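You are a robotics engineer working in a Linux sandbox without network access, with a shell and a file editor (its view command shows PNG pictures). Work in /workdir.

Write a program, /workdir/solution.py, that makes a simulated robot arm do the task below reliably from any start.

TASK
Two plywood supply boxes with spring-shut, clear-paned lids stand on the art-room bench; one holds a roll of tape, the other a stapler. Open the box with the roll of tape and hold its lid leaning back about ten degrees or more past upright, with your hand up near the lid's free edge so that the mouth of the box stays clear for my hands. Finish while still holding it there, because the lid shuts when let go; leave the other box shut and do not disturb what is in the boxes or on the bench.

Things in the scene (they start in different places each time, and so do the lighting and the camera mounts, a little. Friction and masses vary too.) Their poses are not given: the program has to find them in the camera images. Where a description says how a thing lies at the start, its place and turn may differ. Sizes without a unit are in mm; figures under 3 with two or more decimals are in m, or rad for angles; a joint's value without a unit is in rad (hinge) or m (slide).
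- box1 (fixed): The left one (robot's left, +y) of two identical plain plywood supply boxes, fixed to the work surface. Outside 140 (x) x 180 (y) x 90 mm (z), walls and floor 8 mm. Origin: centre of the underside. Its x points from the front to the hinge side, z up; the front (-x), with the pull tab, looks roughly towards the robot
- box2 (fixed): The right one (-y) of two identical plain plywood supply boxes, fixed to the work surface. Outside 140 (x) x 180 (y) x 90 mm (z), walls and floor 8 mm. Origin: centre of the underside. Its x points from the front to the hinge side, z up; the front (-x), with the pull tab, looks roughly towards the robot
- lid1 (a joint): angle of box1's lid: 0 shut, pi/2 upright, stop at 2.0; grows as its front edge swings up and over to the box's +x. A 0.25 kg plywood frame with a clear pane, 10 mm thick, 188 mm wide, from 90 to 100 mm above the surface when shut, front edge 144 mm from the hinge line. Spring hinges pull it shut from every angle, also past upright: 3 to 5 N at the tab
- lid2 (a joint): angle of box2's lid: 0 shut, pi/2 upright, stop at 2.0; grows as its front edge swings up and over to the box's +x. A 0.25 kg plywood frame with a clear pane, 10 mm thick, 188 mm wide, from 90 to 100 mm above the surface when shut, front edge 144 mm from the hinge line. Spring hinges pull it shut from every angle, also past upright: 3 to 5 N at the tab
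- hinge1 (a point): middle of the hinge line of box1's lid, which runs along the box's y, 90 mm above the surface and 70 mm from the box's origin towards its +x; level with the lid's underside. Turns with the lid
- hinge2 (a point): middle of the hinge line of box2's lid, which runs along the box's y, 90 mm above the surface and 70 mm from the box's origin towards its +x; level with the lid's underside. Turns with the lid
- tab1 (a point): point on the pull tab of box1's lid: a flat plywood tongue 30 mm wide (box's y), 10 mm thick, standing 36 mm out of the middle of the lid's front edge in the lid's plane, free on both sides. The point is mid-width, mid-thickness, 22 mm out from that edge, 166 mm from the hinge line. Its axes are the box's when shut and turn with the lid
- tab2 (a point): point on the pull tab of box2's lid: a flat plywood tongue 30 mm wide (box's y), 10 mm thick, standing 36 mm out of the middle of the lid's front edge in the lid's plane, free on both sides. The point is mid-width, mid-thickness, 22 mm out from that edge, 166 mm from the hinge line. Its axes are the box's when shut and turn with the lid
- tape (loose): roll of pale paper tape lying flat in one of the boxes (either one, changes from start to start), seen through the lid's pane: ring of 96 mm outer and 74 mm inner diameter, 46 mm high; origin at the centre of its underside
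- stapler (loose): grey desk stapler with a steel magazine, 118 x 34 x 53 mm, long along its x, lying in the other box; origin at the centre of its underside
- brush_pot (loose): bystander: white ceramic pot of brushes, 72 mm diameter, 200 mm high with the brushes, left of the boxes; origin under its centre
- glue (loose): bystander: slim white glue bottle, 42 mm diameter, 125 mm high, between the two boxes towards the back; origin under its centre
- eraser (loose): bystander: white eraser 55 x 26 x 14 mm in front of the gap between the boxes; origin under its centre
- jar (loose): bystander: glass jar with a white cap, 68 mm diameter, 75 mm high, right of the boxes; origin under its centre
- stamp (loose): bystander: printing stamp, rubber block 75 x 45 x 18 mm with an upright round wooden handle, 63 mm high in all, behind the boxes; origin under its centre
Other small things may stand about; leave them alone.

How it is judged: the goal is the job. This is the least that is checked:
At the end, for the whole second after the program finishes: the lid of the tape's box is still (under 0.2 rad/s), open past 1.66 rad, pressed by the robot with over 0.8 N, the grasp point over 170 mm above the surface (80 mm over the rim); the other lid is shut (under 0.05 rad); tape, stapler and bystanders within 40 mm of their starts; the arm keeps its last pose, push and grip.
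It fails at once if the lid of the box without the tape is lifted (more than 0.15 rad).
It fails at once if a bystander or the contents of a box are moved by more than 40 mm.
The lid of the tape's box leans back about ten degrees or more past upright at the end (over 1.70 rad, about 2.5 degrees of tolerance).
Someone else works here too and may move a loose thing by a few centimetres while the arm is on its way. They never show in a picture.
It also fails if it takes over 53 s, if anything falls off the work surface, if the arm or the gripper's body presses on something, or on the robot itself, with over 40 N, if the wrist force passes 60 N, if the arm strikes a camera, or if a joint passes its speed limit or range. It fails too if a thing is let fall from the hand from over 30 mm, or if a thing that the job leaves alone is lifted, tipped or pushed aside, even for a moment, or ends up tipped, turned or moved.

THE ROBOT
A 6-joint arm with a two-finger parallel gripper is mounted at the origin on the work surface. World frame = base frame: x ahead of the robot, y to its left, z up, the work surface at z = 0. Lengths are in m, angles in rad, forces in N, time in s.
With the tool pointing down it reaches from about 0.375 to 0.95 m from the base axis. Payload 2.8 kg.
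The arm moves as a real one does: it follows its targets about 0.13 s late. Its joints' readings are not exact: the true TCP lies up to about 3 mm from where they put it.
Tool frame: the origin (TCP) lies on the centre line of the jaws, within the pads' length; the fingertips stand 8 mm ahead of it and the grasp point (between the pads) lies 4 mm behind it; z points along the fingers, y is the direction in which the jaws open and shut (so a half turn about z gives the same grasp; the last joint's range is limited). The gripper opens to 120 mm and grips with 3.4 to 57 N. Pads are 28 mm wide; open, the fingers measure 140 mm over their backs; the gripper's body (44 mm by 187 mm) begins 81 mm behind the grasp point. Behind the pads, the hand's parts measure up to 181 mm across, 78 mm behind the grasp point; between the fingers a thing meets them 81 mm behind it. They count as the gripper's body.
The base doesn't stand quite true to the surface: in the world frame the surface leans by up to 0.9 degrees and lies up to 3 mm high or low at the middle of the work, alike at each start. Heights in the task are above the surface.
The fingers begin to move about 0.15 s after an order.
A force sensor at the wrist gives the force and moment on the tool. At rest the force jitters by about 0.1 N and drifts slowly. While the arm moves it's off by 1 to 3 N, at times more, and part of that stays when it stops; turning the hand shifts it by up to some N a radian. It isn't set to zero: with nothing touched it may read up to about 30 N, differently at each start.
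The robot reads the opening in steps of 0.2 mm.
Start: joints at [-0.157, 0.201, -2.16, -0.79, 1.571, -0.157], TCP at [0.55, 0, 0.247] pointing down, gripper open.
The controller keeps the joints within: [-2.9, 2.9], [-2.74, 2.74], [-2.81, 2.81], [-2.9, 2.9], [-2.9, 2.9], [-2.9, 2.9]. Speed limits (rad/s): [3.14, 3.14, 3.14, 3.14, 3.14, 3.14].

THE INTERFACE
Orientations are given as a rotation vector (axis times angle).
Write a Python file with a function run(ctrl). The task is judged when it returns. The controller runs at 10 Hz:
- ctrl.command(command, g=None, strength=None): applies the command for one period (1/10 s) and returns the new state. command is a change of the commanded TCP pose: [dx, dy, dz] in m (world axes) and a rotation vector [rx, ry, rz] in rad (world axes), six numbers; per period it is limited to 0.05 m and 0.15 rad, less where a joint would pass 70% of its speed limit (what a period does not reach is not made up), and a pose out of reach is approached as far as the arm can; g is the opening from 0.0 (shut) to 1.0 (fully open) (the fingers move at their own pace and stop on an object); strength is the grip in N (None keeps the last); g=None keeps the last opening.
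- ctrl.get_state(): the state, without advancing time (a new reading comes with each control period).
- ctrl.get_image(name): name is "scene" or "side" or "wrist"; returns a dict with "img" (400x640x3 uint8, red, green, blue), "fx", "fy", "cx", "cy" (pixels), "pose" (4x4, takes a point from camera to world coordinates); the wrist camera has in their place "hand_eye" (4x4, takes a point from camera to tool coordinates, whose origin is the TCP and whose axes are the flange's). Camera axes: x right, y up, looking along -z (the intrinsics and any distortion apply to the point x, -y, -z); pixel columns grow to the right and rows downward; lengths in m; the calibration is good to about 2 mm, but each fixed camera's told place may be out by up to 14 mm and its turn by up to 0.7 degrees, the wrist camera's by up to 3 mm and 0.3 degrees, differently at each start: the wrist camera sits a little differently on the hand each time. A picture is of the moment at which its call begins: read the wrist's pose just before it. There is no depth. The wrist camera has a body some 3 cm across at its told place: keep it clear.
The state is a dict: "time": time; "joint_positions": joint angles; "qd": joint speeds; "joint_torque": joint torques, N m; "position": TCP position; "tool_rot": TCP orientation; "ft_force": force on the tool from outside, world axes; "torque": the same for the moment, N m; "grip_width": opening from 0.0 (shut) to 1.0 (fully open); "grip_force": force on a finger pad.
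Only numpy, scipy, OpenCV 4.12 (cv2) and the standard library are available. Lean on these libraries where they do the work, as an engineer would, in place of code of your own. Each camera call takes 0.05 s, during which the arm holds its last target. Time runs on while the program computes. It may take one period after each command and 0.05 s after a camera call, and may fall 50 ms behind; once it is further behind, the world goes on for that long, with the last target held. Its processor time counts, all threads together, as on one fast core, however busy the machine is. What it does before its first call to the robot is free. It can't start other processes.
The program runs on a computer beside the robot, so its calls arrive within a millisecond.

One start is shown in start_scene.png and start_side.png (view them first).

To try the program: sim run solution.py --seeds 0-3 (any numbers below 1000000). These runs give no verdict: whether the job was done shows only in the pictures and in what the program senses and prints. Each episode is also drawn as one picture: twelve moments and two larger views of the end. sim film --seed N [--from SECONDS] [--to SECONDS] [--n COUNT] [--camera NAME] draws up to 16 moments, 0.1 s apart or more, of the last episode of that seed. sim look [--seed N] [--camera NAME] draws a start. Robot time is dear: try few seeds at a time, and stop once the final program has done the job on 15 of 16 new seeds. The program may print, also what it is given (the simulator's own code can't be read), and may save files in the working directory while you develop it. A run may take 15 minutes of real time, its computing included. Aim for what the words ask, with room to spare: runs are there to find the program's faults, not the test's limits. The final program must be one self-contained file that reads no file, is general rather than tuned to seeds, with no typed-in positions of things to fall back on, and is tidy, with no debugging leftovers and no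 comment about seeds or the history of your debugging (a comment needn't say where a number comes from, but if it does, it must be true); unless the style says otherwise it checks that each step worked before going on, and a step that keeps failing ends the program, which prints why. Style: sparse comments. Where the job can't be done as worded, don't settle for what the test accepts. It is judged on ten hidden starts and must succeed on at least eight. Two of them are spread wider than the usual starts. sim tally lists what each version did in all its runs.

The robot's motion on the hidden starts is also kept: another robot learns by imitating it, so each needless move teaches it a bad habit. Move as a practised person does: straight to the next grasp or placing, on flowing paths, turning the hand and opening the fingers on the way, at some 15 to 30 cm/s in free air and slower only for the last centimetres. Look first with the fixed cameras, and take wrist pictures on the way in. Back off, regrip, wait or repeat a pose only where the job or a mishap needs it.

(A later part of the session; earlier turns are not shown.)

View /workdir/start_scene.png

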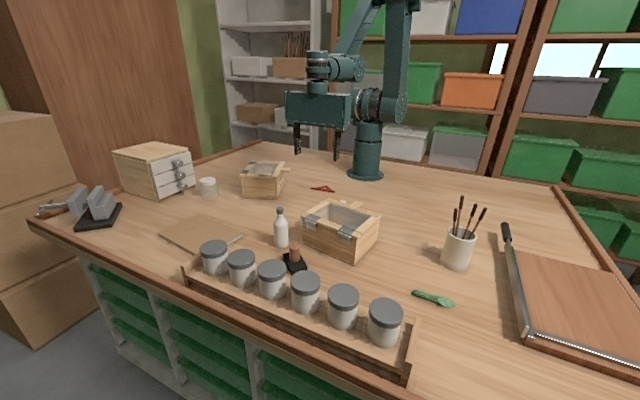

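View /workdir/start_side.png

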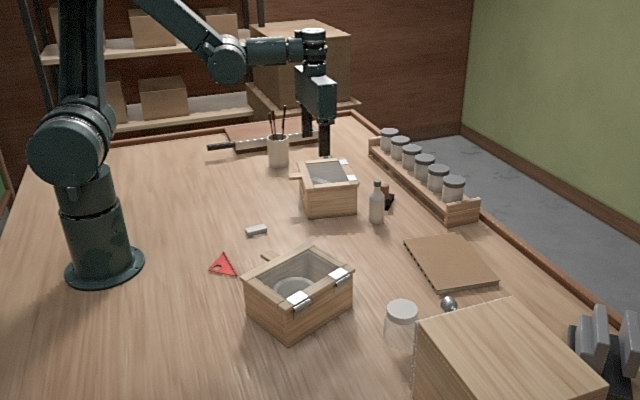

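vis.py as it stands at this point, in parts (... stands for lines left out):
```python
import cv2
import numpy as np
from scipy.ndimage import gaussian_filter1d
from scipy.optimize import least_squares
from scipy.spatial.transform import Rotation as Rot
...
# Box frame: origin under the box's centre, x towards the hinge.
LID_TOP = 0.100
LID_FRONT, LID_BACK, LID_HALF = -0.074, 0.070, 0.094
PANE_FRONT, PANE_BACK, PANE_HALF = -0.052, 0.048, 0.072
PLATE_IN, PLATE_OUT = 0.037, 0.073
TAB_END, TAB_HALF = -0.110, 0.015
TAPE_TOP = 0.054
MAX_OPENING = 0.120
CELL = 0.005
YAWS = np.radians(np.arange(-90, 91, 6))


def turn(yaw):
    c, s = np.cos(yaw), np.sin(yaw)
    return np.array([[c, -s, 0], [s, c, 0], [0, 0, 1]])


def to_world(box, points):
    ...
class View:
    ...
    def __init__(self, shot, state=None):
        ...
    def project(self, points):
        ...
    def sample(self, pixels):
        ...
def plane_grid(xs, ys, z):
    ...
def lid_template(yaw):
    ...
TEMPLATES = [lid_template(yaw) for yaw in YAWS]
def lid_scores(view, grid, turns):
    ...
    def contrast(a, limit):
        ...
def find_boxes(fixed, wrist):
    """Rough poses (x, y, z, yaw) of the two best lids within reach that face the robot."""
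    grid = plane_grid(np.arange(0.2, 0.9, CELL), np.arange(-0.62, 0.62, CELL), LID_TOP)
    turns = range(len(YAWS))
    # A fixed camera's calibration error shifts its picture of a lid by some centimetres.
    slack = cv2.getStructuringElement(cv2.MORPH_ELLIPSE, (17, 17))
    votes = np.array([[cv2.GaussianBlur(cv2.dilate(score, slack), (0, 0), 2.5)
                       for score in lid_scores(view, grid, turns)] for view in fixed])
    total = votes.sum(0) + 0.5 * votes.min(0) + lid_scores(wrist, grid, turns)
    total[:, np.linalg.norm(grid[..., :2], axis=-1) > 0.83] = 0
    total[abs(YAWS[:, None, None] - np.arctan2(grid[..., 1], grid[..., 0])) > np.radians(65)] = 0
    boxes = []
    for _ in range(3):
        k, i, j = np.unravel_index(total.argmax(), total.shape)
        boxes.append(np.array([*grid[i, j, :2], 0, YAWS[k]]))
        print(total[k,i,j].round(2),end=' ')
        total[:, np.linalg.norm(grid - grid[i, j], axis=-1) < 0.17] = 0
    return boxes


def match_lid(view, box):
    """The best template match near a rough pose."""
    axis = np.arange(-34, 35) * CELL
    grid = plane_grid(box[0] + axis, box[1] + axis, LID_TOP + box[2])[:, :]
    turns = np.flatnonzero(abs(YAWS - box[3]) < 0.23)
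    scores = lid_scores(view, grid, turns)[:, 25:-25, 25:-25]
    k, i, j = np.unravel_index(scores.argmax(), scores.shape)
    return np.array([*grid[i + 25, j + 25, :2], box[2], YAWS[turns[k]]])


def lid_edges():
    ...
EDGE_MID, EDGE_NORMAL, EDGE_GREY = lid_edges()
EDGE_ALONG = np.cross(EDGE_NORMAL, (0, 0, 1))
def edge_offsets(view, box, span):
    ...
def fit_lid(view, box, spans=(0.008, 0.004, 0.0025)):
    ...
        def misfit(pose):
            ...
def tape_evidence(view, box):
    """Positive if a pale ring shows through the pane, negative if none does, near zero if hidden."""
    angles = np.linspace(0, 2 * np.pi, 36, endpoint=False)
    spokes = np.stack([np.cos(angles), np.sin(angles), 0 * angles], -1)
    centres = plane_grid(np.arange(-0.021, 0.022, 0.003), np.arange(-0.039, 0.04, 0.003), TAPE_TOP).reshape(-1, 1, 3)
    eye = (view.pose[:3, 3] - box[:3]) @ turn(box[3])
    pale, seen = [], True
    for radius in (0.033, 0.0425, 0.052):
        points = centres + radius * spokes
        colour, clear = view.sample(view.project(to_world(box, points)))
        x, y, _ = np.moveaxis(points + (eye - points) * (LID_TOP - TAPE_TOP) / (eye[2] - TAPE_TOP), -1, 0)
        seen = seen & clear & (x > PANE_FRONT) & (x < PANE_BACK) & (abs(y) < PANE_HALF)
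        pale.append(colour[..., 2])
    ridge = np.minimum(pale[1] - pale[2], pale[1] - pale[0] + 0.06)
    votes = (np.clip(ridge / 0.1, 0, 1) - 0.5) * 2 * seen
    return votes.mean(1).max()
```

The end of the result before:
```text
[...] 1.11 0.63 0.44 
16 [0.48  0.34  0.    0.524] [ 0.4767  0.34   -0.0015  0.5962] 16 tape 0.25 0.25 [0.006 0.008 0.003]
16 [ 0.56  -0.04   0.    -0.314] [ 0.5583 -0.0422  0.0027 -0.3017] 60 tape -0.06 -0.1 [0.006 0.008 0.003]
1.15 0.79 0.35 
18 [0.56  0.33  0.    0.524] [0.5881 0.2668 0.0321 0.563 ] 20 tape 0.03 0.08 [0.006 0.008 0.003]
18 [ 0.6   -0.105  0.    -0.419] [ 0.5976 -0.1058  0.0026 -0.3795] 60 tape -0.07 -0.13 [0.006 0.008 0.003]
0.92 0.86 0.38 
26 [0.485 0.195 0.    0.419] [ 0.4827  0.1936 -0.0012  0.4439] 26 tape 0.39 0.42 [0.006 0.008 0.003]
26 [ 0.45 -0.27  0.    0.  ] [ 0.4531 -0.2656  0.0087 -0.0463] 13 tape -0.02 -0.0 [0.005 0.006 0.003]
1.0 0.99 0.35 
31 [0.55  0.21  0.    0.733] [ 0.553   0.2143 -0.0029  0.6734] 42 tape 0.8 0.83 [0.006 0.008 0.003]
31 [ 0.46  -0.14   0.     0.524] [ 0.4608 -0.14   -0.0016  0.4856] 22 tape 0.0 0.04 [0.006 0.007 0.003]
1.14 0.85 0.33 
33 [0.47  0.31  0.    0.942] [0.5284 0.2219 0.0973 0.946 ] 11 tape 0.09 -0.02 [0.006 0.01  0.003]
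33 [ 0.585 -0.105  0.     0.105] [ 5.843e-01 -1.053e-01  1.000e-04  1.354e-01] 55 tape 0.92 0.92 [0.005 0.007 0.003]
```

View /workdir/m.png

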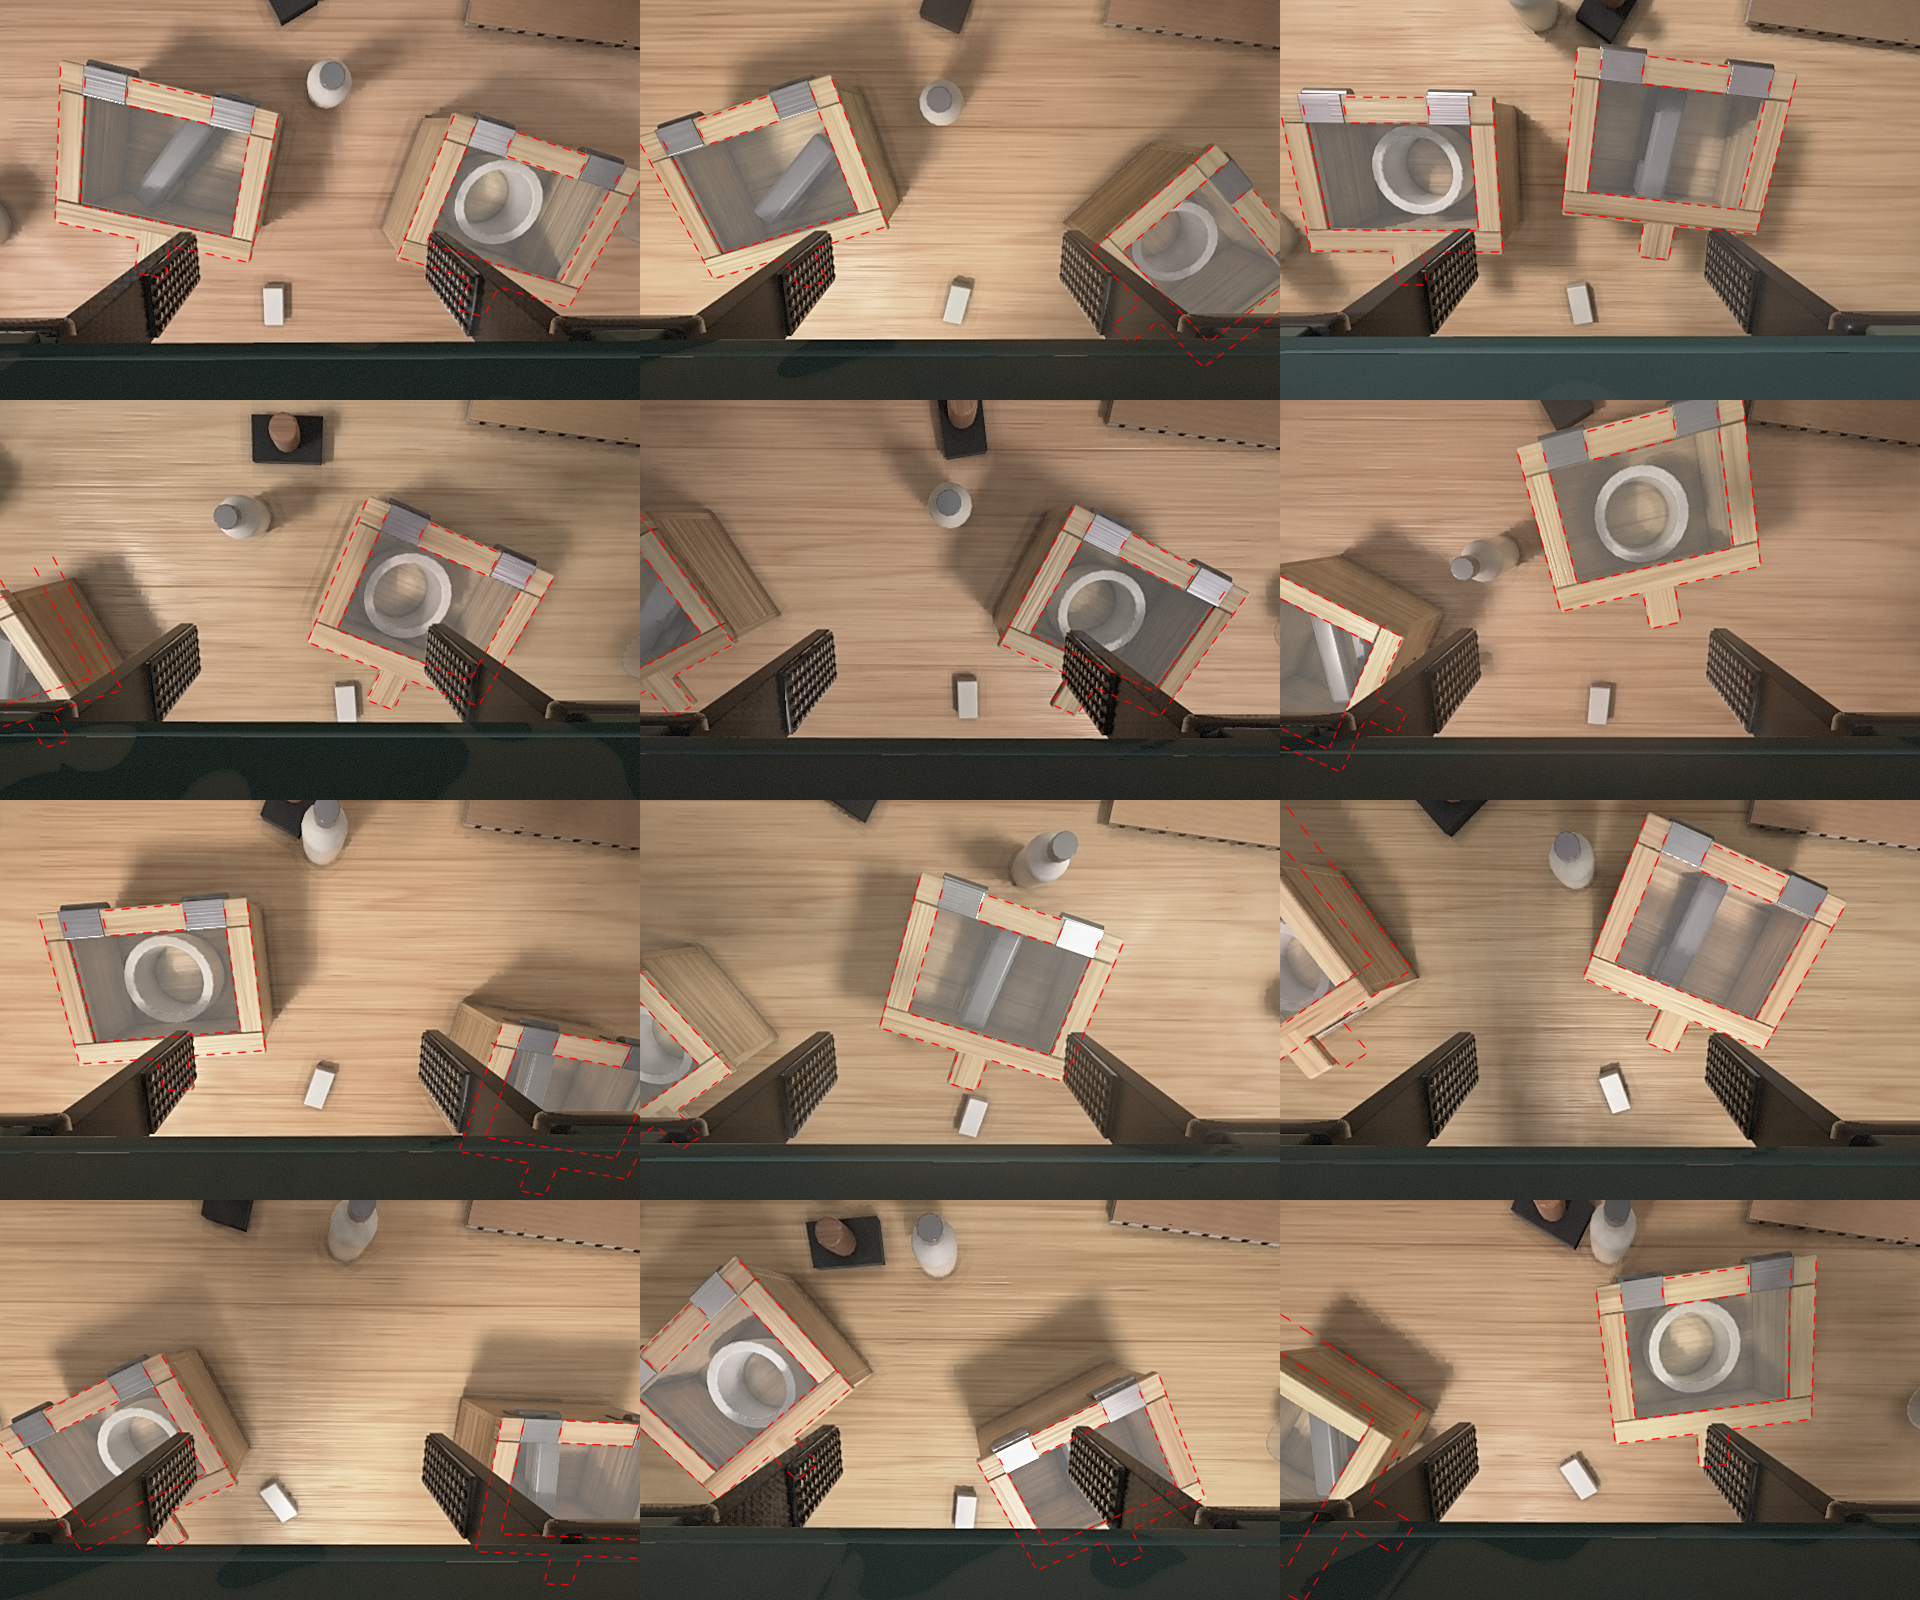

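```bash
cd /workdir; python3 - <<'E'
s=open('vis.py').read()
s=s.replace("    for _ in range(3):\n        k, i, j","    for _ in range(2):\n        k, i, j")
s=s.replace("        print(total[k,i,j].round(2),end=' ')\n","        if total[k, i, j] < 0.3:\n            raise Failure(\"could not find both boxes\")\n")
s=s.replace("LID_TOP + box[2])[:, :]","LID_TOP + box[2])")
s=s.replace("    return votes.mean(1).max()","    return votes.mean(1).max() - 0.3 * seen.mean()")
s=s.replace("def turn(yaw)",'''class Failure(Exception):
    pass


def turn(yaw)''')
s=s.replace("MAX_OPENING = 0.120\n",'''HINGE = np.array([0.070, 0, 0.090])

MAX_OPENING = 0.120
PERIOD = 0.1
PINCH = np.array([-0.170, 0, 0.005])  # from the hinge, lid shut
PAD_DEPTH = 0.003  # TCP below the pinch point
OPEN_ANGLE = 1.87
GRIP = 25.0
APPROACH_OPENING = 0.064 / MAX_OPENING

''')
s='''"""Find the box with the tape, pinch its pull tab by the sides and swing the lid past upright.

The hand keeps its orientation during the swing; the tab pivots between the pads.
"""
'''+s
s+='''

class Arm:
    """Keeps the commanded pose, so that moves can be given as absolute poses."""

    def __init__(self, ctrl):
        self.ctrl = ctrl
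        self.state = ctrl.get_state()
        self.position = np.array(self.state["position"])
        self.rotation = Rot.from_rotvec(self.state["tool_rot"])

    def step(self, position=None, rotation=None, opening=None, strength=None):
        position = self.position if position is None else position
        rotation = self.rotation if rotation is None else rotation
        change = np.append(position - self.position, (rotation * self.rotation.inv()).as_rotvec())
        self.state = self.ctrl.command(change, g=opening, strength=strength)
        self.position, self.rotation = position, rotation

    def look(self):
        state = self.ctrl.get_state()
        return View(self.ctrl.get_image("wrist"), state)

    @property
    def gap(self):
        return self.state["grip_width"] * MAX_OPENING


def tab_point(box, angle):
    """Where the TCP holds the tab when the lid stands at this angle."""
    return to_world(box, HINGE + Rot.from_rotvec((0, angle, 0)).apply(PINCH)) - (0, 0, PAD_DEPTH)


def hand_rotation(box):
    return Rot.from_euler("xyz", (np.pi, 0, box[3]))


def approach(arm, box, ceiling):
    start, start_rotation = arm.position, arm.rotation
    aim, u, speed = box.copy(), 0.0, 0.0
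    looks = [0.105, 0.055]
    while u < 1:
        aim += 0.45 * (box - aim)
        goal = tab_point(aim, 0)
        corner = np.append(goal[:2], ceiling)
        swing = (hand_rotation(aim) * start_rotation.inv()).as_rotvec()
        left = np.linalg.norm(goal - arm.position)
        speed = min(speed + 0.07, 0.26, 0.025 + 2.2 * left)
        tangent = 2 * (1 - u) * (corner - start) + 2 * u * (goal - corner)
        u = min(1, u + PERIOD * speed / max(np.linalg.norm(tangent), 0.5 * (1 - u) * np.linalg.norm(swing), 0.12))
        arm.step((1 - u) ** 2 * start + 2 * u * (1 - u) * corner + u ** 2 * goal,
                 Rot.from_rotvec(swing * u * (2 - u)) * start_rotation, APPROACH_OPENING, GRIP)
        if looks and arm.position[2] - goal[2] < looks[0]:
            view = arm.look()
            fit, support = fit_lid(view, match_lid(view, box) if len(looks) == 2 else box)
            print(fit.round(4), support, tape_evidence(view, fit))
            box = fit
            looks.pop(0)
    return box


def run(ctrl):
    arm = Arm(ctrl)
    wrist = arm.look()
    boxes = find_boxes([View(ctrl.get_image(name)) for name in ("scene", "side")], wrist)
    boxes.sort(key=lambda box: -tape_evidence(wrist, box))
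    print(boxes)
    box = approach(arm, boxes[0], arm.position[2])
    for _ in range(4):
        arm.step()
    print(fit_lid(arm.look(), box), arm.state["position"] - arm.position)
    for _ in range(10):
        arm.step(opening=0)
    for t in np.linspace(0, 1, 27)[1:]:
        arm.step(tab_point(box, OPEN_ANGLE * t * t * (3 - 2 * t)))
    for _ in range(5):
        arm.step()
    arm.look()
'''
open('solution.py','w').write(s)
E
cat > wrap.txt <<'E'


_run = run
def run(ctrl):
    import pickle
    log={'steps':[],'shots':[]}
    class C:
        def get_state(s): return ctrl.get_state()
        def command(s,c,g=None,strength=None):
            st=ctrl.command(c,g=g,strength=strength); log['steps'].append((np.array(c),g,st)); return st
        def get_image(s,n):
            st=ctrl.get_state(); im=ctrl.get_image(n); log['shots'].append((n,st,im)); return im
    log['s0']=ctrl.get_state()
    try: _run(C())
    finally:
        c=C()
        for n in ('wrist','scene','side'): c.get_image(n)
        pickle.dump(log,open('/workdir/last.pkl','wb'))
E
cat > go.sh <<'E'
cat solution.py wrap.txt > dbg.py; mkdir -p logs
for s in "$@"; do sim run dbg.py --seeds $s; mv last.pkl logs/$s.pkl; done
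E
cat > tr.py <<'E'
import pickle,sys,numpy as np
from solution import *
np.set_printoptions(suppress=True,linewidth=200,precision=1,floatmode='fixed')
L=pickle.load(open(f'logs/{sys.argv[1]}.pkl','rb'));p=L['s0']['position'].copy();f0=L['s0']['ft_force'];pp=p.copy()
for c,g,s in L['steps']:
    p=p+c[:3];R=Rot.from_rotvec(s['tool_rot']).as_matrix()
    print(f"{s['time']:.2f}",s['position']*1000,'v',round(np.linalg.norm(s['position']-pp)*1000),'err',(s['position']-p)*1000,'F',(s['ft_force']-f0)@R,'T',(s['torque']-L['s0']['torque'])@R*10,round(s['grip_width']*120,1),round(s['grip_force'],1),np.degrees(s['joint_positions'][2]).round(1),np.degrees(R[2,:2]));pp=s['position']
E
bash go.sh 18; python3 tr.py 18
```

```text
seed 18: ran (9.0 s, 0.5 s of it while the program computed)
  peaks (forces smoothed over 0.04 s; joint_speed as a share of its limit): {'wrist_N': 31.45, 'joint_speed': 0.19}
  printed:
    [array([0.56      , 0.335     , 0.        , 0.52359878]), array([ 0.6       , -0.105     ,  0.        , -0.41887902])]
    [0.5607 0.3256 0.0013 0.5211] 57 0.7554732510288066
    [ 5.605e-01  3.244e-01 -3.000e-04  5.186e-01] 49 0.7183370048617139
    (array([5.61191101e-01, 3.23871290e-01, 7.91849831e-05, 5.27641813e-01]), 42) [ 0.00441667 -0.00060512  0.00426077]
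seed 18 drawn, picture: /workdir/pics/film_13_18.png
1 run
0.75 [545.7   0.6 242.7] v 0 err [ 1.7 -6.8  0.3] F [0.1 0.3 0.3] T [-0.3  0.0 -0.1] 120.1 0.0 -124.2 [-0.6 -0.1]
0.85 [546.1   5.3 244.5] v 5 err [  5.5 -15.6   2.2] F [0.1 0.5 0.0] T [-0.7  0.1 -0.1] 113.8 0.0 -124.1 [-0.4 -0.0]
0.95 [545.2  17.5 246.4] v 12 err [  9.6 -23.3   4.7] F [-0.1  1.6 -0.9] T [-0.8  0.4 -0.1] 89.1 0.0 -124.4 [-0.1  0.0]
1.05 [540.3  36.6 245.5] v 20 err [ 11.0 -28.7   5.2] F [-0.2  1.4 -0.5] T [-0.5  0.0 -0.2] 68.0 0.0 -125.1 [-0.1  0.0]
1.15 [534.6  59.7 244.4] v 24 err [ 11.5 -30.0   6.3] F [-0.2 -0.2 -0.5] T [-0.1  0.1 -0.0] 64.4 0.0 -125.8 [0.0 0.0]
1.25 [528.5  83.9 242.4] v 25 err [ 11.6 -30.0   7.5] F [ 0.6  0.4 -0.9] T [ 0.1 -0.1 -0.1] 64.0 0.0 -126.4 [0.1 0.0]
1.35 [522.4 108.1 240.8] v 25 err [ 11.6 -29.8  10.2] F [0.2 0.4 0.0] T [ 0.0 -0.0 -0.2] 64.0 0.0 -126.9 [0.3 0.0]
1.45 [517.4 132.4 240.0] v 25 err [ 12.6 -29.3  15.1] F [-0.2  0.3 -1.1] T [ 0.1  0.1 -0.1] 64.0 0.0 -127.3 [0.7 0.1]
1.55 [511.2 156.0 234.8] v 25 err [ 12.4 -28.8  17.1] F [ 0.3  0.4 -0.4] T [ 0.2 -0.2 -0.1] 64.0 0.0 -127.6 [0.8 0.1]
1.65 [505.5 179.3 227.9] v 25 err [ 12.3 -27.9  19.6] F [ 0.5 -0.7 -0.3] T [ 0.1 -0.2 -0.2] 64.0 0.0 -127.8 [0.9 0.1]
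1.75 [500.0 201.9 219.0] v 25 err [ 12.2 -26.5  22.7] F [-1.0  0.0 -1.9] T [ 0.3 -0.3 -0.0] 64.0 0.0 -127.9 [0.9 0.1]
1.90 [493.3 226.8 204.6] v 30 err [ 10.2 -17.4  23.2] F [ 0.3  0.9 -0.7] T [-0.5 -0.5 -0.2] 64.0 0.0 -128.1 [0.9 0.2]
2.00 [490.4 240.9 192.6] v 19 err [ 11.0 -16.2  28.0] F [ 0.2  0.8 -0.8] T [ 0.1 -0.2 -0.2] 64.0 0.0 -128.2 [1.1 0.2]
2.10 [486.3 253.5 176.2] v 21 err [  9.2 -11.9  27.5] F [-1.4 -0.0 -0.4] T [ 0.6 -0.3 -0.1] 64.0 0.0 -128.4 [1.0 0.1]
2.20 [483.4 262.8 160.1] v 19 err [ 7.8 -7.5 25.2] F [-0.3  0.0  0.3] T [ 0.4 -0.2 -0.1] 64.0 0.0 -128.6 [0.9 0.1]
2.35 [481.0 269.6 142.3] v 19 err [ 6.3 -3.1 19.5] F [-0.4 -0.2 -0.9] T [ 0.3 -0.7 -0.1] 64.0 0.0 -128.8 [0.8 0.1]
2.45 [481.1 272.1 132.8] v 10 err [ 7.0 -1.8 19.4] F [ 0.3 -0.4 -0.6] T [ 0.1 -0.3 -0.1] 64.0 0.0 -128.8 [1.0 0.2]
2.55 [480.1 273.4 122.5] v 10 err [ 6.3 -1.1 16.5] F [ 0.2 -0.5 -0.6] T [ 0.1 -0.4 -0.1] 64.0 0.0 -128.9 [0.9 0.1]
2.65 [479.2 273.9 113.5] v 9 err [ 5.5 -0.9 13.3] F [-0.1  0.2 -0.1] T [ 0.1 -0.2 -0.2] 64.0 0.0 -129.0 [0.8 0.1]
2.75 [478.7 274.1 106.6] v 7 err [ 5.0 -0.7 10.8] F [ 0.4  0.0 -0.4] T [ 0.1 -0.3 -0.0] 64.0 0.0 -129.1 [0.7 0.1]
2.85 [478.5 274.2 101.5] v 5 err [ 4.8 -0.6  9.1] F [ 0.4  0.2 -0.3] T [-0.1 -0.2 -0.1] 64.0 0.0 -129.1 [0.7 0.1]
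2.95 [478.1 274.2  97.7] v 4 err [ 4.5 -0.7  5.9] F [ 0.0  0.8 -0.2] T [ 0.1 -0.3 -0.2] 64.0 0.0 -129.1 [0.6 0.1]
3.05 [478.1 274.2  96.3] v 1 err [ 4.4 -0.6  4.5] F [ 0.0  0.3 -0.6] T [ 0.1 -0.2 -0.0] 64.0 0.0 -129.1 [0.6 0.1]
3.15 [478.2 274.3  96.2] v 0 err [ 4.5 -0.6  4.4] F [-0.0  0.5 -0.5] T [-0.0 -0.3 -0.0] 64.0 0.0 -129.1 [0.7 0.1]
3.25 [478.2 274.3  96.1] v 0 err [ 4.5 -0.6  4.4] F [ 0.0  0.2 -0.5] T [ 0.1 -0.4 -0.2] 64.0 0.0 -129.1 [0.7 0.1]
3.35 [478.1 274.2  96.0] v 0 err [ 4.4 -0.6  4.3] F [ 0.1  0.3 -0.3] T [ 0.2 -0.3 -0.1] 64.0 0.0 -129.1 [0.7 0.1]
3.50 [478.0 274.2  95.9] v 0 err [ 4.3 -0.6  4.1] F [ 0.2  0.3 -0.4] T [ 0.1 -0.3 -0.1] 64.0 0.0 -129.1 [0.7 0.1]
3.60 [478.0 274.2  95.9] v 0 err [ 4.3 -0.6  4.1] F [ 0.1  0.2 -0.4] T [-0.2 -0.3 -0.2] 57.8 0.0 -129.1 [0.7 0.1]
3.70 [477.3 275.4  95.7] v 1 err [3.7 0.5 4.0] F [-1.3 -7.0 -0.1] T [11.0 -4.0 -1.2] 33.1 1.3 -129.1 [ 0.7 -0.2]
3.80 [476.6 276.6  95.6] v 1 err [2.9 1.8 3.8] F [-0.8 -5.1 -0.9] T [13.7 -1.3  0.2] 29.8 25.0 -129.1 [ 0.7 -0.4]
3.90 [476.6 276.6  95.6] v 0 err [2.9 1.8 3.8] F [-0.0 -4.5 -0.9] T [12.3 -0.1  0.5] 29.8 25.0 -129.1 [ 0.7 -0.4]
4.00 [476.6 276.6  95.6] v 0 err [2.9 1.8 3.9] F [ 0.3 -4.4 -0.3] T [12.3 -0.1  0.5] 29.8 25.0 -129.1 [ 0.7 -0.4]
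4.10 [476.6 276.6  95.6] v 0 err [2.9 1.8 3.9] F [ 0.1 -4.6 -0.4] T [12.4 -0.2  0.5] 29.8 25.0 -129.1 [ 0.7 -0.4]
4.20 [476.6 276.6  95.7] v 0 err [2.9 1.8 3.9] F [ 0.0 -4.7 -0.2] T [12.6 -0.3  0.6] 29.8 25.0 -129.1 [ 0.7 -0.4]
4.30 [476.6 276.6  95.7] v 0 err [2.9 1.8 3.9] F [ 0.0 -4.5 -0.5] T [12.5 -0.2  0.6] 29.8 25.0 -129.1 [ 0.7 -0.4]
4.40 [476.6 276.6  95.6] v 0 err [2.9 1.8 3.9] F [-0.2 -4.5 -0.3] T [12.6 -0.2  0.5] 29.8 25.0 -129.1 [ 0.7 -0.4]
4.50 [476.6 276.6  95.7] v 0 err [2.9 1.8 2.5] F [ 0.0 -4.7 -0.6] T [12.6 -0.0  0.6] 29.8 25.0 -129.1 [ 0.7 -0.4]
4.60 [476.6 276.6  95.6] v 0 err [ 2.7  1.7 -1.5] F [ 0.2 -4.5 -0.2] T [12.4  0.0  0.5] 29.8 25.0 -129.1 [ 0.7 -0.4]
4.70 [476.6 276.6  97.7] v 2 err [ 2.3  1.4 -5.8] F [ 6.8 -5.3  5.2] T [12.6 10.3  0.6] 29.8 25.0 -129.1 [ 0.6 -0.4]
4.80 [476.7 276.7 103.2] v 6 err [ 1.5  1.0 -8.7] F [ 9.2 -5.5  6.2] T [11.5 16.5  0.2] 29.8 25.0 -129.1 [ 0.6 -0.4]
4.90 [476.9 276.9 110.9] v 8 err [  0.1   0.3 -11.3] F [13.2 -5.8  6.4] T [11.1 23.5  0.5] 29.8 25.0 -129.0 [ 0.6 -0.4]
5.00 [477.6 277.4 120.0] v 9 err [ -1.8  -0.7 -14.1] F [11.2 -6.5  7.5] T [12.5 19.9  0.6] 29.8 25.0 -128.7 [ 0.5 -0.5]
5.10 [479.0 278.3 130.4] v 11 err [ -4.2  -2.0 -16.7] F [ 8.3 -6.5  7.5] T [11.7 15.1  0.9] 29.8 25.0 -128.2 [ 0.3 -0.4]
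5.20 [481.4 279.8 141.9] v 12 err [ -7.0  -3.5 -19.1] F [ 5.4 -5.4  7.2] T [11.9  8.6  1.2] 29.8 25.0 -127.3 [ 0.1 -0.4]
5.30 [484.9 281.9 153.9] v 13 err [-10.2  -5.2 -21.2] F [ 1.1 -6.2  6.1] T [12.2 -0.8  1.6] 29.8 25.0 -126.2 [-0.2 -0.5]
5.40 [489.7 284.8 166.2] v 14 err [-13.7  -7.0 -23.0] F [-5.8 -7.5  3.0] T [ 13.6 -14.4   1.7] 29.8 25.0 -124.7 [-0.5 -0.4]
5.50 [496.0 288.5 178.6] v 14 err [-17.3  -8.9 -24.1] F [-14.4  -7.3  -2.0] T [ 15.1 -33.3   1.9] 29.8 25.0 -122.8 [-0.7 -0.4]
5.60 [504.5 293.6 191.4] v 16 err [-20.1 -10.3 -23.9] F [-24.1  -8.3 -10.5] T [ 17.0 -53.0   2.1] 29.8 25.0 -120.6 [-0.9 -0.4]
5.70 [516.3 300.6 205.3] v 20 err [-20.8 -10.4 -21.2] F [-26.5  -8.1 -16.1] T [ 18.8 -57.0   2.1] 29.8 25.1 -117.9 [-0.7 -0.4]
5.80 [530.8 309.1 219.8] v 22 err [-19.9  -9.6 -16.3] F [-9.5 -8.9 -1.7] T [ 17.8 -20.8   2.3] 29.8 25.0 -114.8 [-0.2 -0.4]
5.90 [544.9 317.5 232.1] v 21 err [-19.9  -9.3 -11.8] F [ -7.2 -10.6  -0.5] T [ 19.0 -17.1   2.0] 29.8 25.0 -111.6 [ 0.1 -0.5]
6.00 [559.6 326.1 241.8] v 20 err [-19.7  -9.0  -8.0] F [ -8.7 -10.7  -5.5] T [ 20.3 -20.5   1.9] 29.8 25.0 -108.3 [ 0.3 -0.5]
6.10 [574.6 334.9 249.3] v 19 err [-19.0  -8.3  -4.5] F [ -8.8 -12.0  -7.3] T [ 20.9 -20.2   1.9] 29.8 25.0 -105.0 [ 0.5 -0.5]
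6.20 [589.5 343.7 254.6] v 18 err [-18.0  -7.5  -1.4] F [ -7.5 -11.1  -8.0] T [ 21.4 -19.0   1.9] 29.8 25.0 -101.7 [ 0.6 -0.5]
6.30 [603.9 352.1 258.1] v 17 err [-16.6  -6.5   1.3] F [ -7.2 -11.6  -9.7] T [ 21.7 -17.2   1.9] 29.8 25.0 -98.6 [ 0.7 -0.5]
6.40 [617.5 360.0 259.8] v 16 err [-15.0  -5.4   3.5] F [ -6.5 -11.2 -10.8] T [ 21.7 -15.4   1.8] 29.8 25.0 -95.6 [ 0.8 -0.5]
6.50 [630.0 367.3 260.1] v 14 err [-13.1  -4.2   5.2] F [ -5.0 -10.9 -11.1] T [ 21.9 -13.4   1.8] 29.8 25.0 -92.9 [ 0.9 -0.5]
6.60 [641.1 373.8 259.4] v 13 err [-10.9  -2.8   6.3] F [ -3.6 -10.8 -11.3] T [ 21.9 -11.8   1.6] 29.8 25.0 -90.5 [ 1.0 -0.5]
6.70 [650.6 379.3 258.1] v 11 err [-8.6 -1.4  6.9] F [ -3.0 -12.0 -12.6] T [ 21.9 -10.3   1.5] 29.8 25.0 -88.4 [ 1.0 -0.5]
6.80 [658.4 383.9 256.4] v 9 err [-6.2  0.1  7.0] F [ -2.2 -12.1 -12.1] T [21.9 -8.8  1.5] 29.8 25.0 -86.7 [ 1.1 -0.5]
6.90 [664.2 387.3 254.8] v 7 err [-3.6  1.7  6.7] F [ -2.1 -11.2 -11.8] T [21.8 -7.8  1.5] 29.8 25.0 -85.5 [ 1.1 -0.5]
7.00 [668.0 389.5 253.7] v 5 err [-0.9  3.2  5.9] F [ -1.8 -11.5 -12.5] T [21.7 -6.9  1.5] 29.8 25.0 -84.6 [ 1.2 -0.5]
7.10 [669.8 390.5 253.1] v 2 err [0.8 4.2 5.4] F [ -1.5 -11.3 -12.6] T [21.8 -7.2  1.5] 29.8 25.0 -84.2 [ 1.2 -0.5]
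7.20 [670.2 390.7 252.9] v 1 err [1.2 4.5 5.2] F [ -1.8 -11.3 -12.8] T [21.6 -7.2  1.6] 29.8 25.0 -84.1 [ 1.1 -0.5]
7.30 [670.3 390.8 252.9] v 0 err [1.3 4.5 5.2] F [ -1.8 -11.2 -12.5] T [21.5 -7.5  1.6] 29.8 25.0 -84.1 [ 1.1 -0.5]
7.40 [670.3 390.8 252.9] v 0 err [1.3 4.5 5.2] F [ -1.9 -11.3 -12.4] T [21.7 -7.4  1.6] 29.8 25.0 -84.1 [ 1.1 -0.5]
7.50 [670.3 390.8 252.9] v 0 err [1.3 4.5 5.2] F [ -1.9 -11.2 -12.5] T [21.5 -7.4  1.5] 29.8 25.0 -84.1 [ 1.1 -0.5]
```

View /workdir/pics/film_13_18.png

```bash
cd /workdir; cat > sh.py <<'E'
import pickle,sys,cv2,numpy as np
L=pickle.load(open(f'logs/{sys.argv[1]}.pkl','rb'))
ims=[x[2]['img'] for x in L['shots'][3:]]
while len(ims)%3: ims.append(ims[0]*0)
cv2.imwrite('m.png',np.vstack([np.hstack(ims[i:i+3]) for i in range(0,len(ims),3)])[...,::-1])
E
python3 sh.py 18
```

View /workdir/m.png

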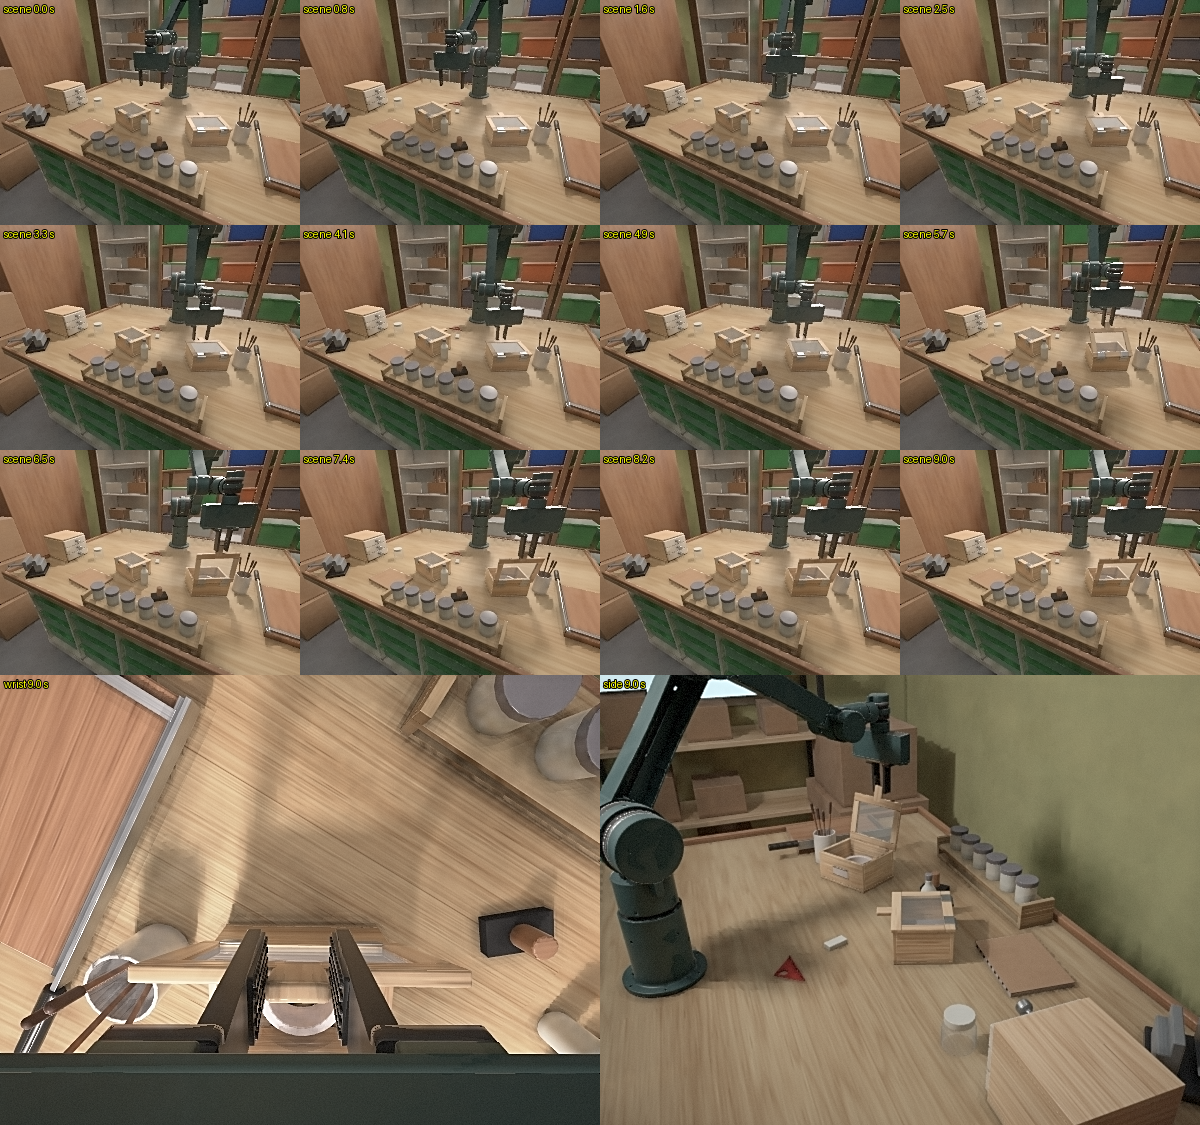

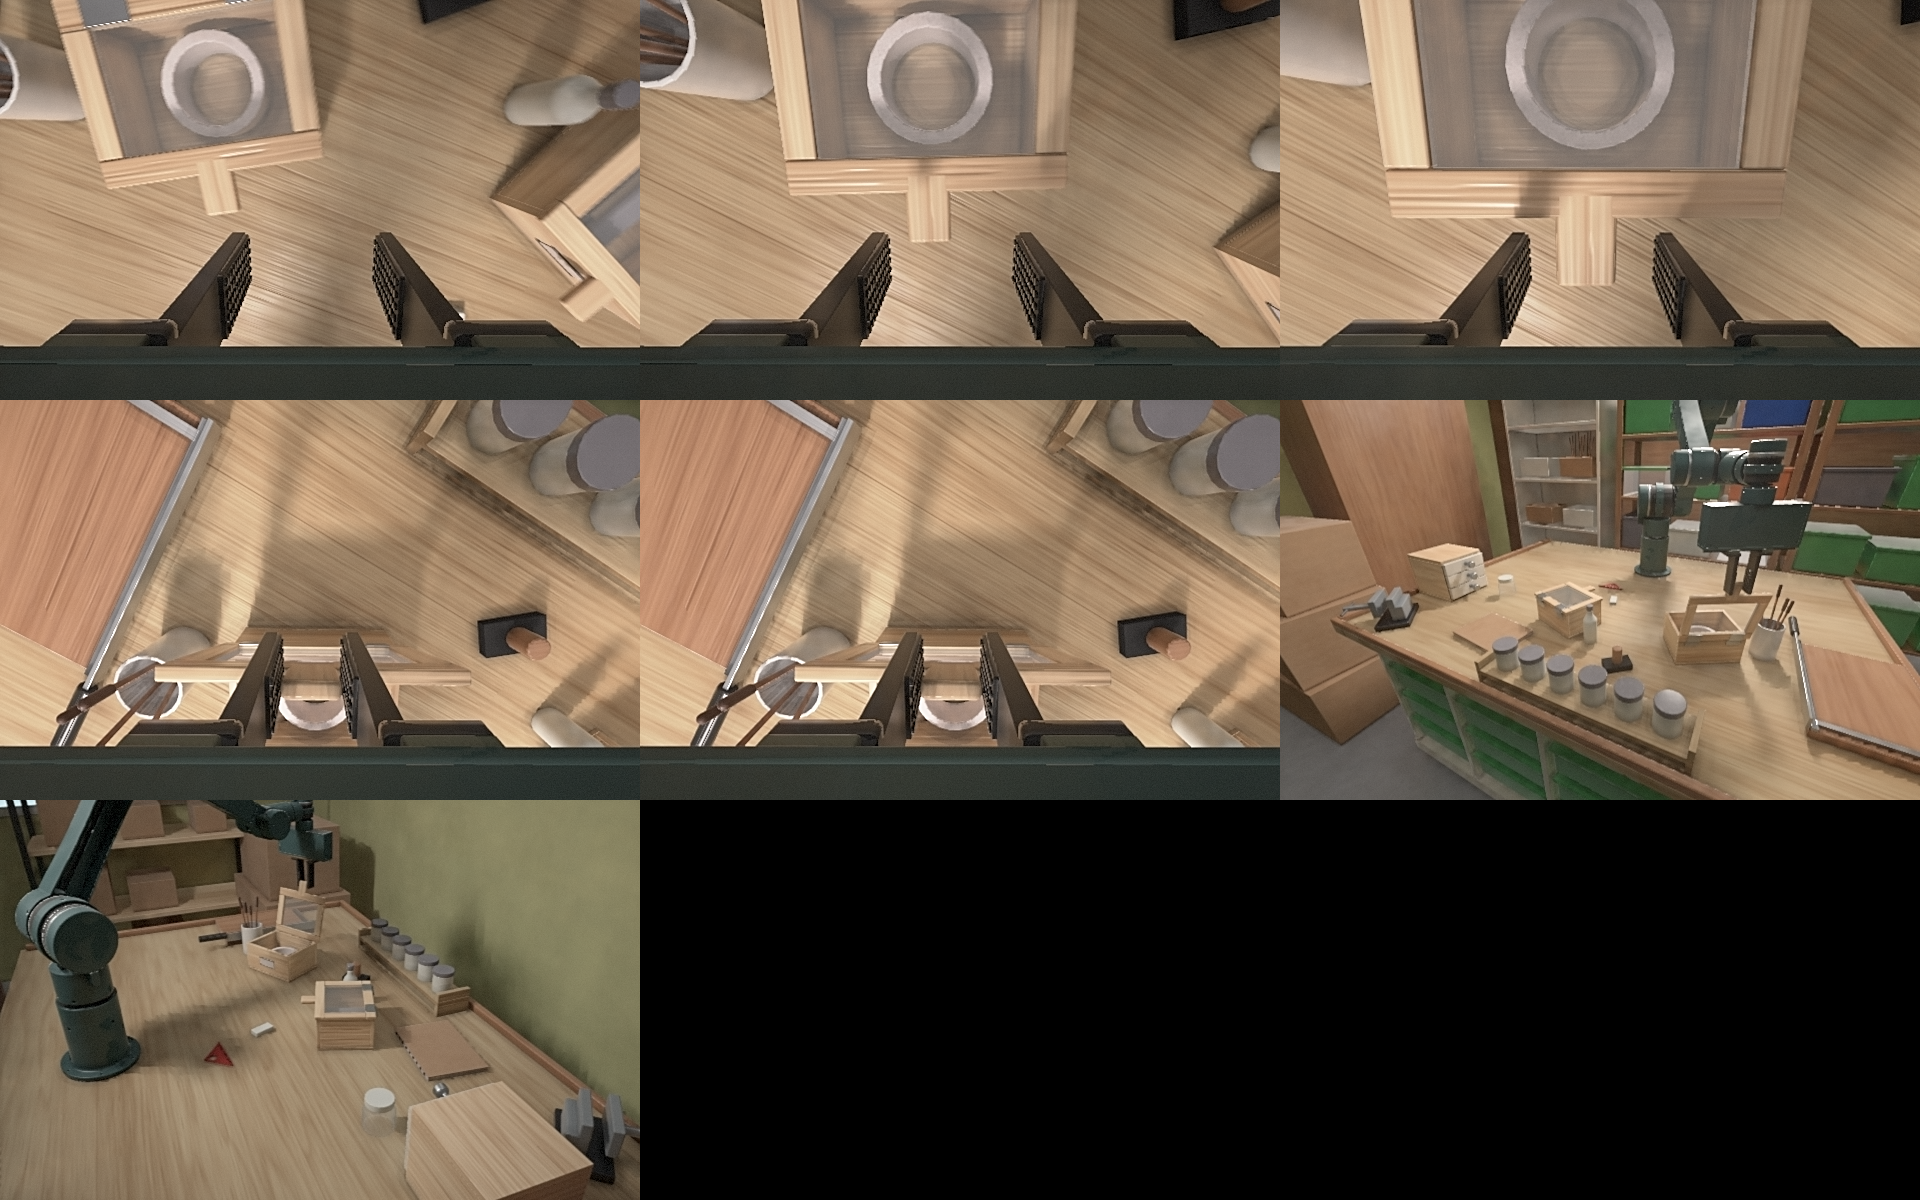

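```bash
cd /workdir; cat > kin.py <<'E'
import pickle,numpy as np
from scipy.optimize import least_squares
L=pickle.load(open('logs/18.pkl','rb'))
Q=np.array([s['joint_positions'] for _,_,s in L['steps']]);P=np.array([s['position'] for _,_,s in L['steps']])
def fk(p,q):
    d1,a2,a3,d5,d6=p
    t2=q[...,1];t3=t2-q[...,2];t4=t3+q[...,3]
    return a2*np.sin(t2)+a3*np.sin(t3)+d5*np.sin(t4)+d6*np.cos(t4), d1+a2*np.cos(t2)+a3*np.cos(t3)+d5*np.cos(t4)-d6*np.sin(t4)
r=P[:,0]*np.cos(Q[:,0])+P[:,1]*np.sin(Q[:,0])
f=least_squares(lambda p:np.concatenate([fk(p,Q)[0]-r,fk(p,Q)[1]-P[:,2]]),[.2,.4,.4,.1,.3]);print(f.x,abs(f.fun).max())
for R in (.34,.36,.375,.39,.42):
  for lean in (0,.15):
    g=least_squares(lambda x:np.array(fk(f.x,np.array([0,x[0],x[1],np.pi/2+lean-x[0]+x[1]])))-[np.sqrt(R*R-.086**2),.092],[.3,-2.3]);print(R,lean,g.x)
E
python3 kin.py
cat > t3.py <<'E'
from solution import *
import pickle
d=pickle.load(open('data/s0.pkl','rb'))
grid = plane_grid(np.arange(0.3, 0.8, CELL), np.arange(-0.45, 0.45, CELL), LID_TOP)
for s in range(40):
    w=dict(d['wrist']);w['img']=cv2.imread(f'looks/w{s}.png')[...,::-1].copy();v=View(w,d['state'])
    S=lid_scores(v,grid,range(len(YAWS)));print(s,end=': ')
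    for _ in range(2):
        k,i,j=np.unravel_index(S.argmax(),S.shape);sc=S[k,i,j];b=np.array([*grid[i,j,:2],0,YAWS[k]]);S[:,np.linalg.norm(grid-grid[i,j],axis=-1)<.2]=0
        f,n=fit_lid(v,b)
        if sc>.19:print(f"r {np.hypot(*b[:2]):.2f} tab r {np.hypot(*tab_point(b,0)[:2]):.3f} rel {np.degrees(b[3]-np.arctan2(b[1],b[0])):.0f} n {n} tape {tape_evidence(v,b):.2f}",end=' | ')
    print()
E
python3 t3.py
```

```text
[0.32992041 0.41933272 0.36902477 0.1999502  0.23210498] 5.7346856125461976e-06
0.34 0 [ 0.59213921 -2.83811953]
0.34 0.15 [ 0.37449136 -2.73313348]
0.36 0 [ 0.55594655 -2.781117  ]
0.36 0.15 [ 0.38128555 -2.67751439]
0.375 0 [ 0.53959637 -2.7389831 ]
0.375 0.15 [ 0.38913879 -2.63595313]
0.39 0 [ 0.5296903 -2.6971626]
0.39 0.15 [ 0.39878755 -2.59443193]
0.42 0 [ 0.52334506 -2.61397539]
0.42 0.15 [ 0.42216717 -2.51125997]
0: r 0.59 tab r 0.504 rel -26 n 52 tape -0.33 | r 0.56 tab r 0.465 rel 2 n 39 tape 0.57 | 
1: r 0.59 tab r 0.487 rel 1 n 42 tape -0.36 | 
2: r 0.58 tab r 0.487 rel -14 n 54 tape -0.23 | r 0.60 tab r 0.501 rel -14 n 42 tape 0.45 | 
3: r 0.59 tab r 0.499 rel -18 n 49 tape 0.73 | r 0.60 tab r 0.499 rel 1 n 66 tape -0.37 | 
4: r 0.62 tab r 0.523 rel 7 n 60 tape 0.76 | r 0.58 tab r 0.488 rel 16 n 42 tape -0.24 | 
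5: r 0.55 tab r 0.449 rel -12 n 49 tape 0.68 | 
6: r 0.52 tab r 0.425 rel -2 n 48 tape -0.23 | r 0.60 tab r 0.497 rel 1 n 28 tape 0.35 | 
7: r 0.62 tab r 0.528 rel 18 n 40 tape 0.52 | r 0.52 tab r 0.431 rel 22 n 29 tape -0.08 | 
8: r 0.55 tab r 0.450 rel -7 n 41 tape 0.52 | 
9: r 0.63 tab r 0.531 rel 16 n 65 tape 0.75 | 
10: r 0.57 tab r 0.475 rel -9 n 36 tape 0.63 | 
11: r 0.50 tab r 0.425 rel -35 n 32 tape -0.04 | r 0.65 tab r 0.571 rel -35 n 43 tape 0.52 | 
12: r 0.57 tab r 0.471 rel -17 n 56 tape -0.33 | 
13: r 0.59 tab r 0.497 rel 25 n 48 tape -0.39 | r 0.57 tab r 0.474 rel 10 n 22 tape 0.72 | 
14: r 0.52 tab r 0.425 rel 12 n 36 tape 0.26 | r 0.52 tab r 0.423 rel 3 n 19 tape -0.02 | 
15: r 0.55 tab r 0.448 rel -11 n 37 tape -0.12 | r 0.59 tab r 0.513 rel -35 n 26 tape 0.68 | 
16: r 0.56 tab r 0.465 rel -14 n 61 tape -0.32 | 
17: r 0.55 tab r 0.460 rel 22 n 40 tape -0.18 | r 0.60 tab r 0.501 rel 8 n 25 tape 0.41 | 
18: r 0.61 tab r 0.513 rel -14 n 61 tape -0.50 | 
19: r 0.54 tab r 0.455 rel -28 n 37 tape 0.33 | r 0.54 tab r 0.443 rel -11 n 34 tape -0.03 | 
20: r 0.58 tab r 0.486 rel -17 n 55 tape -0.28 | r 0.57 tab r 0.479 rel -16 n 26 tape 0.41 | 
21: r 0.63 tab r 0.531 rel -8 n 55 tape -0.44 | 
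22: r 0.57 tab r 0.465 rel -3 n 42 tape -0.24 | r 0.61 tab r 0.520 rel 26 n 48 tape 0.47 | 
23: r 0.55 tab r 0.448 rel -3 n 41 tape 0.43 | r 0.55 tab r 0.445 rel -4 n 28 tape -0.16 | 
24: r 0.64 tab r 0.541 rel -8 n 67 tape 0.76 | r 0.58 tab r 0.478 rel 8 n 20 tape -0.21 | 
25: r 0.64 tab r 0.547 rel -14 n 47 tape -0.29 | r 0.53 tab r 0.450 rel -31 n 38 tape 0.41 | 
26: r 0.52 tab r 0.423 rel 2 n 29 tape 0.33 | 
27: r 0.55 tab r 0.453 rel 18 n 43 tape 0.62 | r 0.56 tab r 0.462 rel 3 n 36 tape -0.19 | 
28: r 0.54 tab r 0.441 rel 11 n 49 tape -0.25 | 
29: r 0.59 tab r 0.494 rel 4 n 50 tape 0.76 | 
30: r 0.61 tab r 0.507 rel -6 n 36 tape -0.32 | r 0.56 tab r 0.468 rel -24 n 43 tape 0.61 | 
31: r 0.59 tab r 0.502 rel 21 n 41 tape 0.58 | r 0.49 tab r 0.423 rel 47 n 18 tape -0.03 | 
32: r 0.58 tab r 0.478 rel -1 n 28 tape 0.65 | r 0.53 tab r 0.433 rel -21 n 17 tape 0.03 | 
33: r 0.59 tab r 0.499 rel 16 n 56 tape 0.68 | 
34: r 0.59 tab r 0.495 rel 15 n 39 tape 0.55 | r 0.58 tab r 0.484 rel 3 n 35 tape -0.35 | 
35: r 0.54 tab r 0.443 rel 20 n 37 tape 0.26 | 
36: r 0.64 tab r 0.543 rel 6 n 53 tape 0.67 | r 0.53 tab r 0.436 rel 13 n 41 tape -0.05 | 
37: r 0.55 tab r 0.457 rel 16 n 43 tape 0.41 | r 0.56 tab r 0.460 rel -16 n 20 tape -0.08 | 
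38: r 0.57 tab r 0.481 rel -19 n 40 tape 0.48 | r 0.64 tab r 0.554 rel -26 n 32 tape -0.23 | 
39: r 0.55 tab r 0.448 rel -6 n 39 tape -0.24 | r 0.60 tab r 0.499 rel -3 n 31 tape 0.58 |
```

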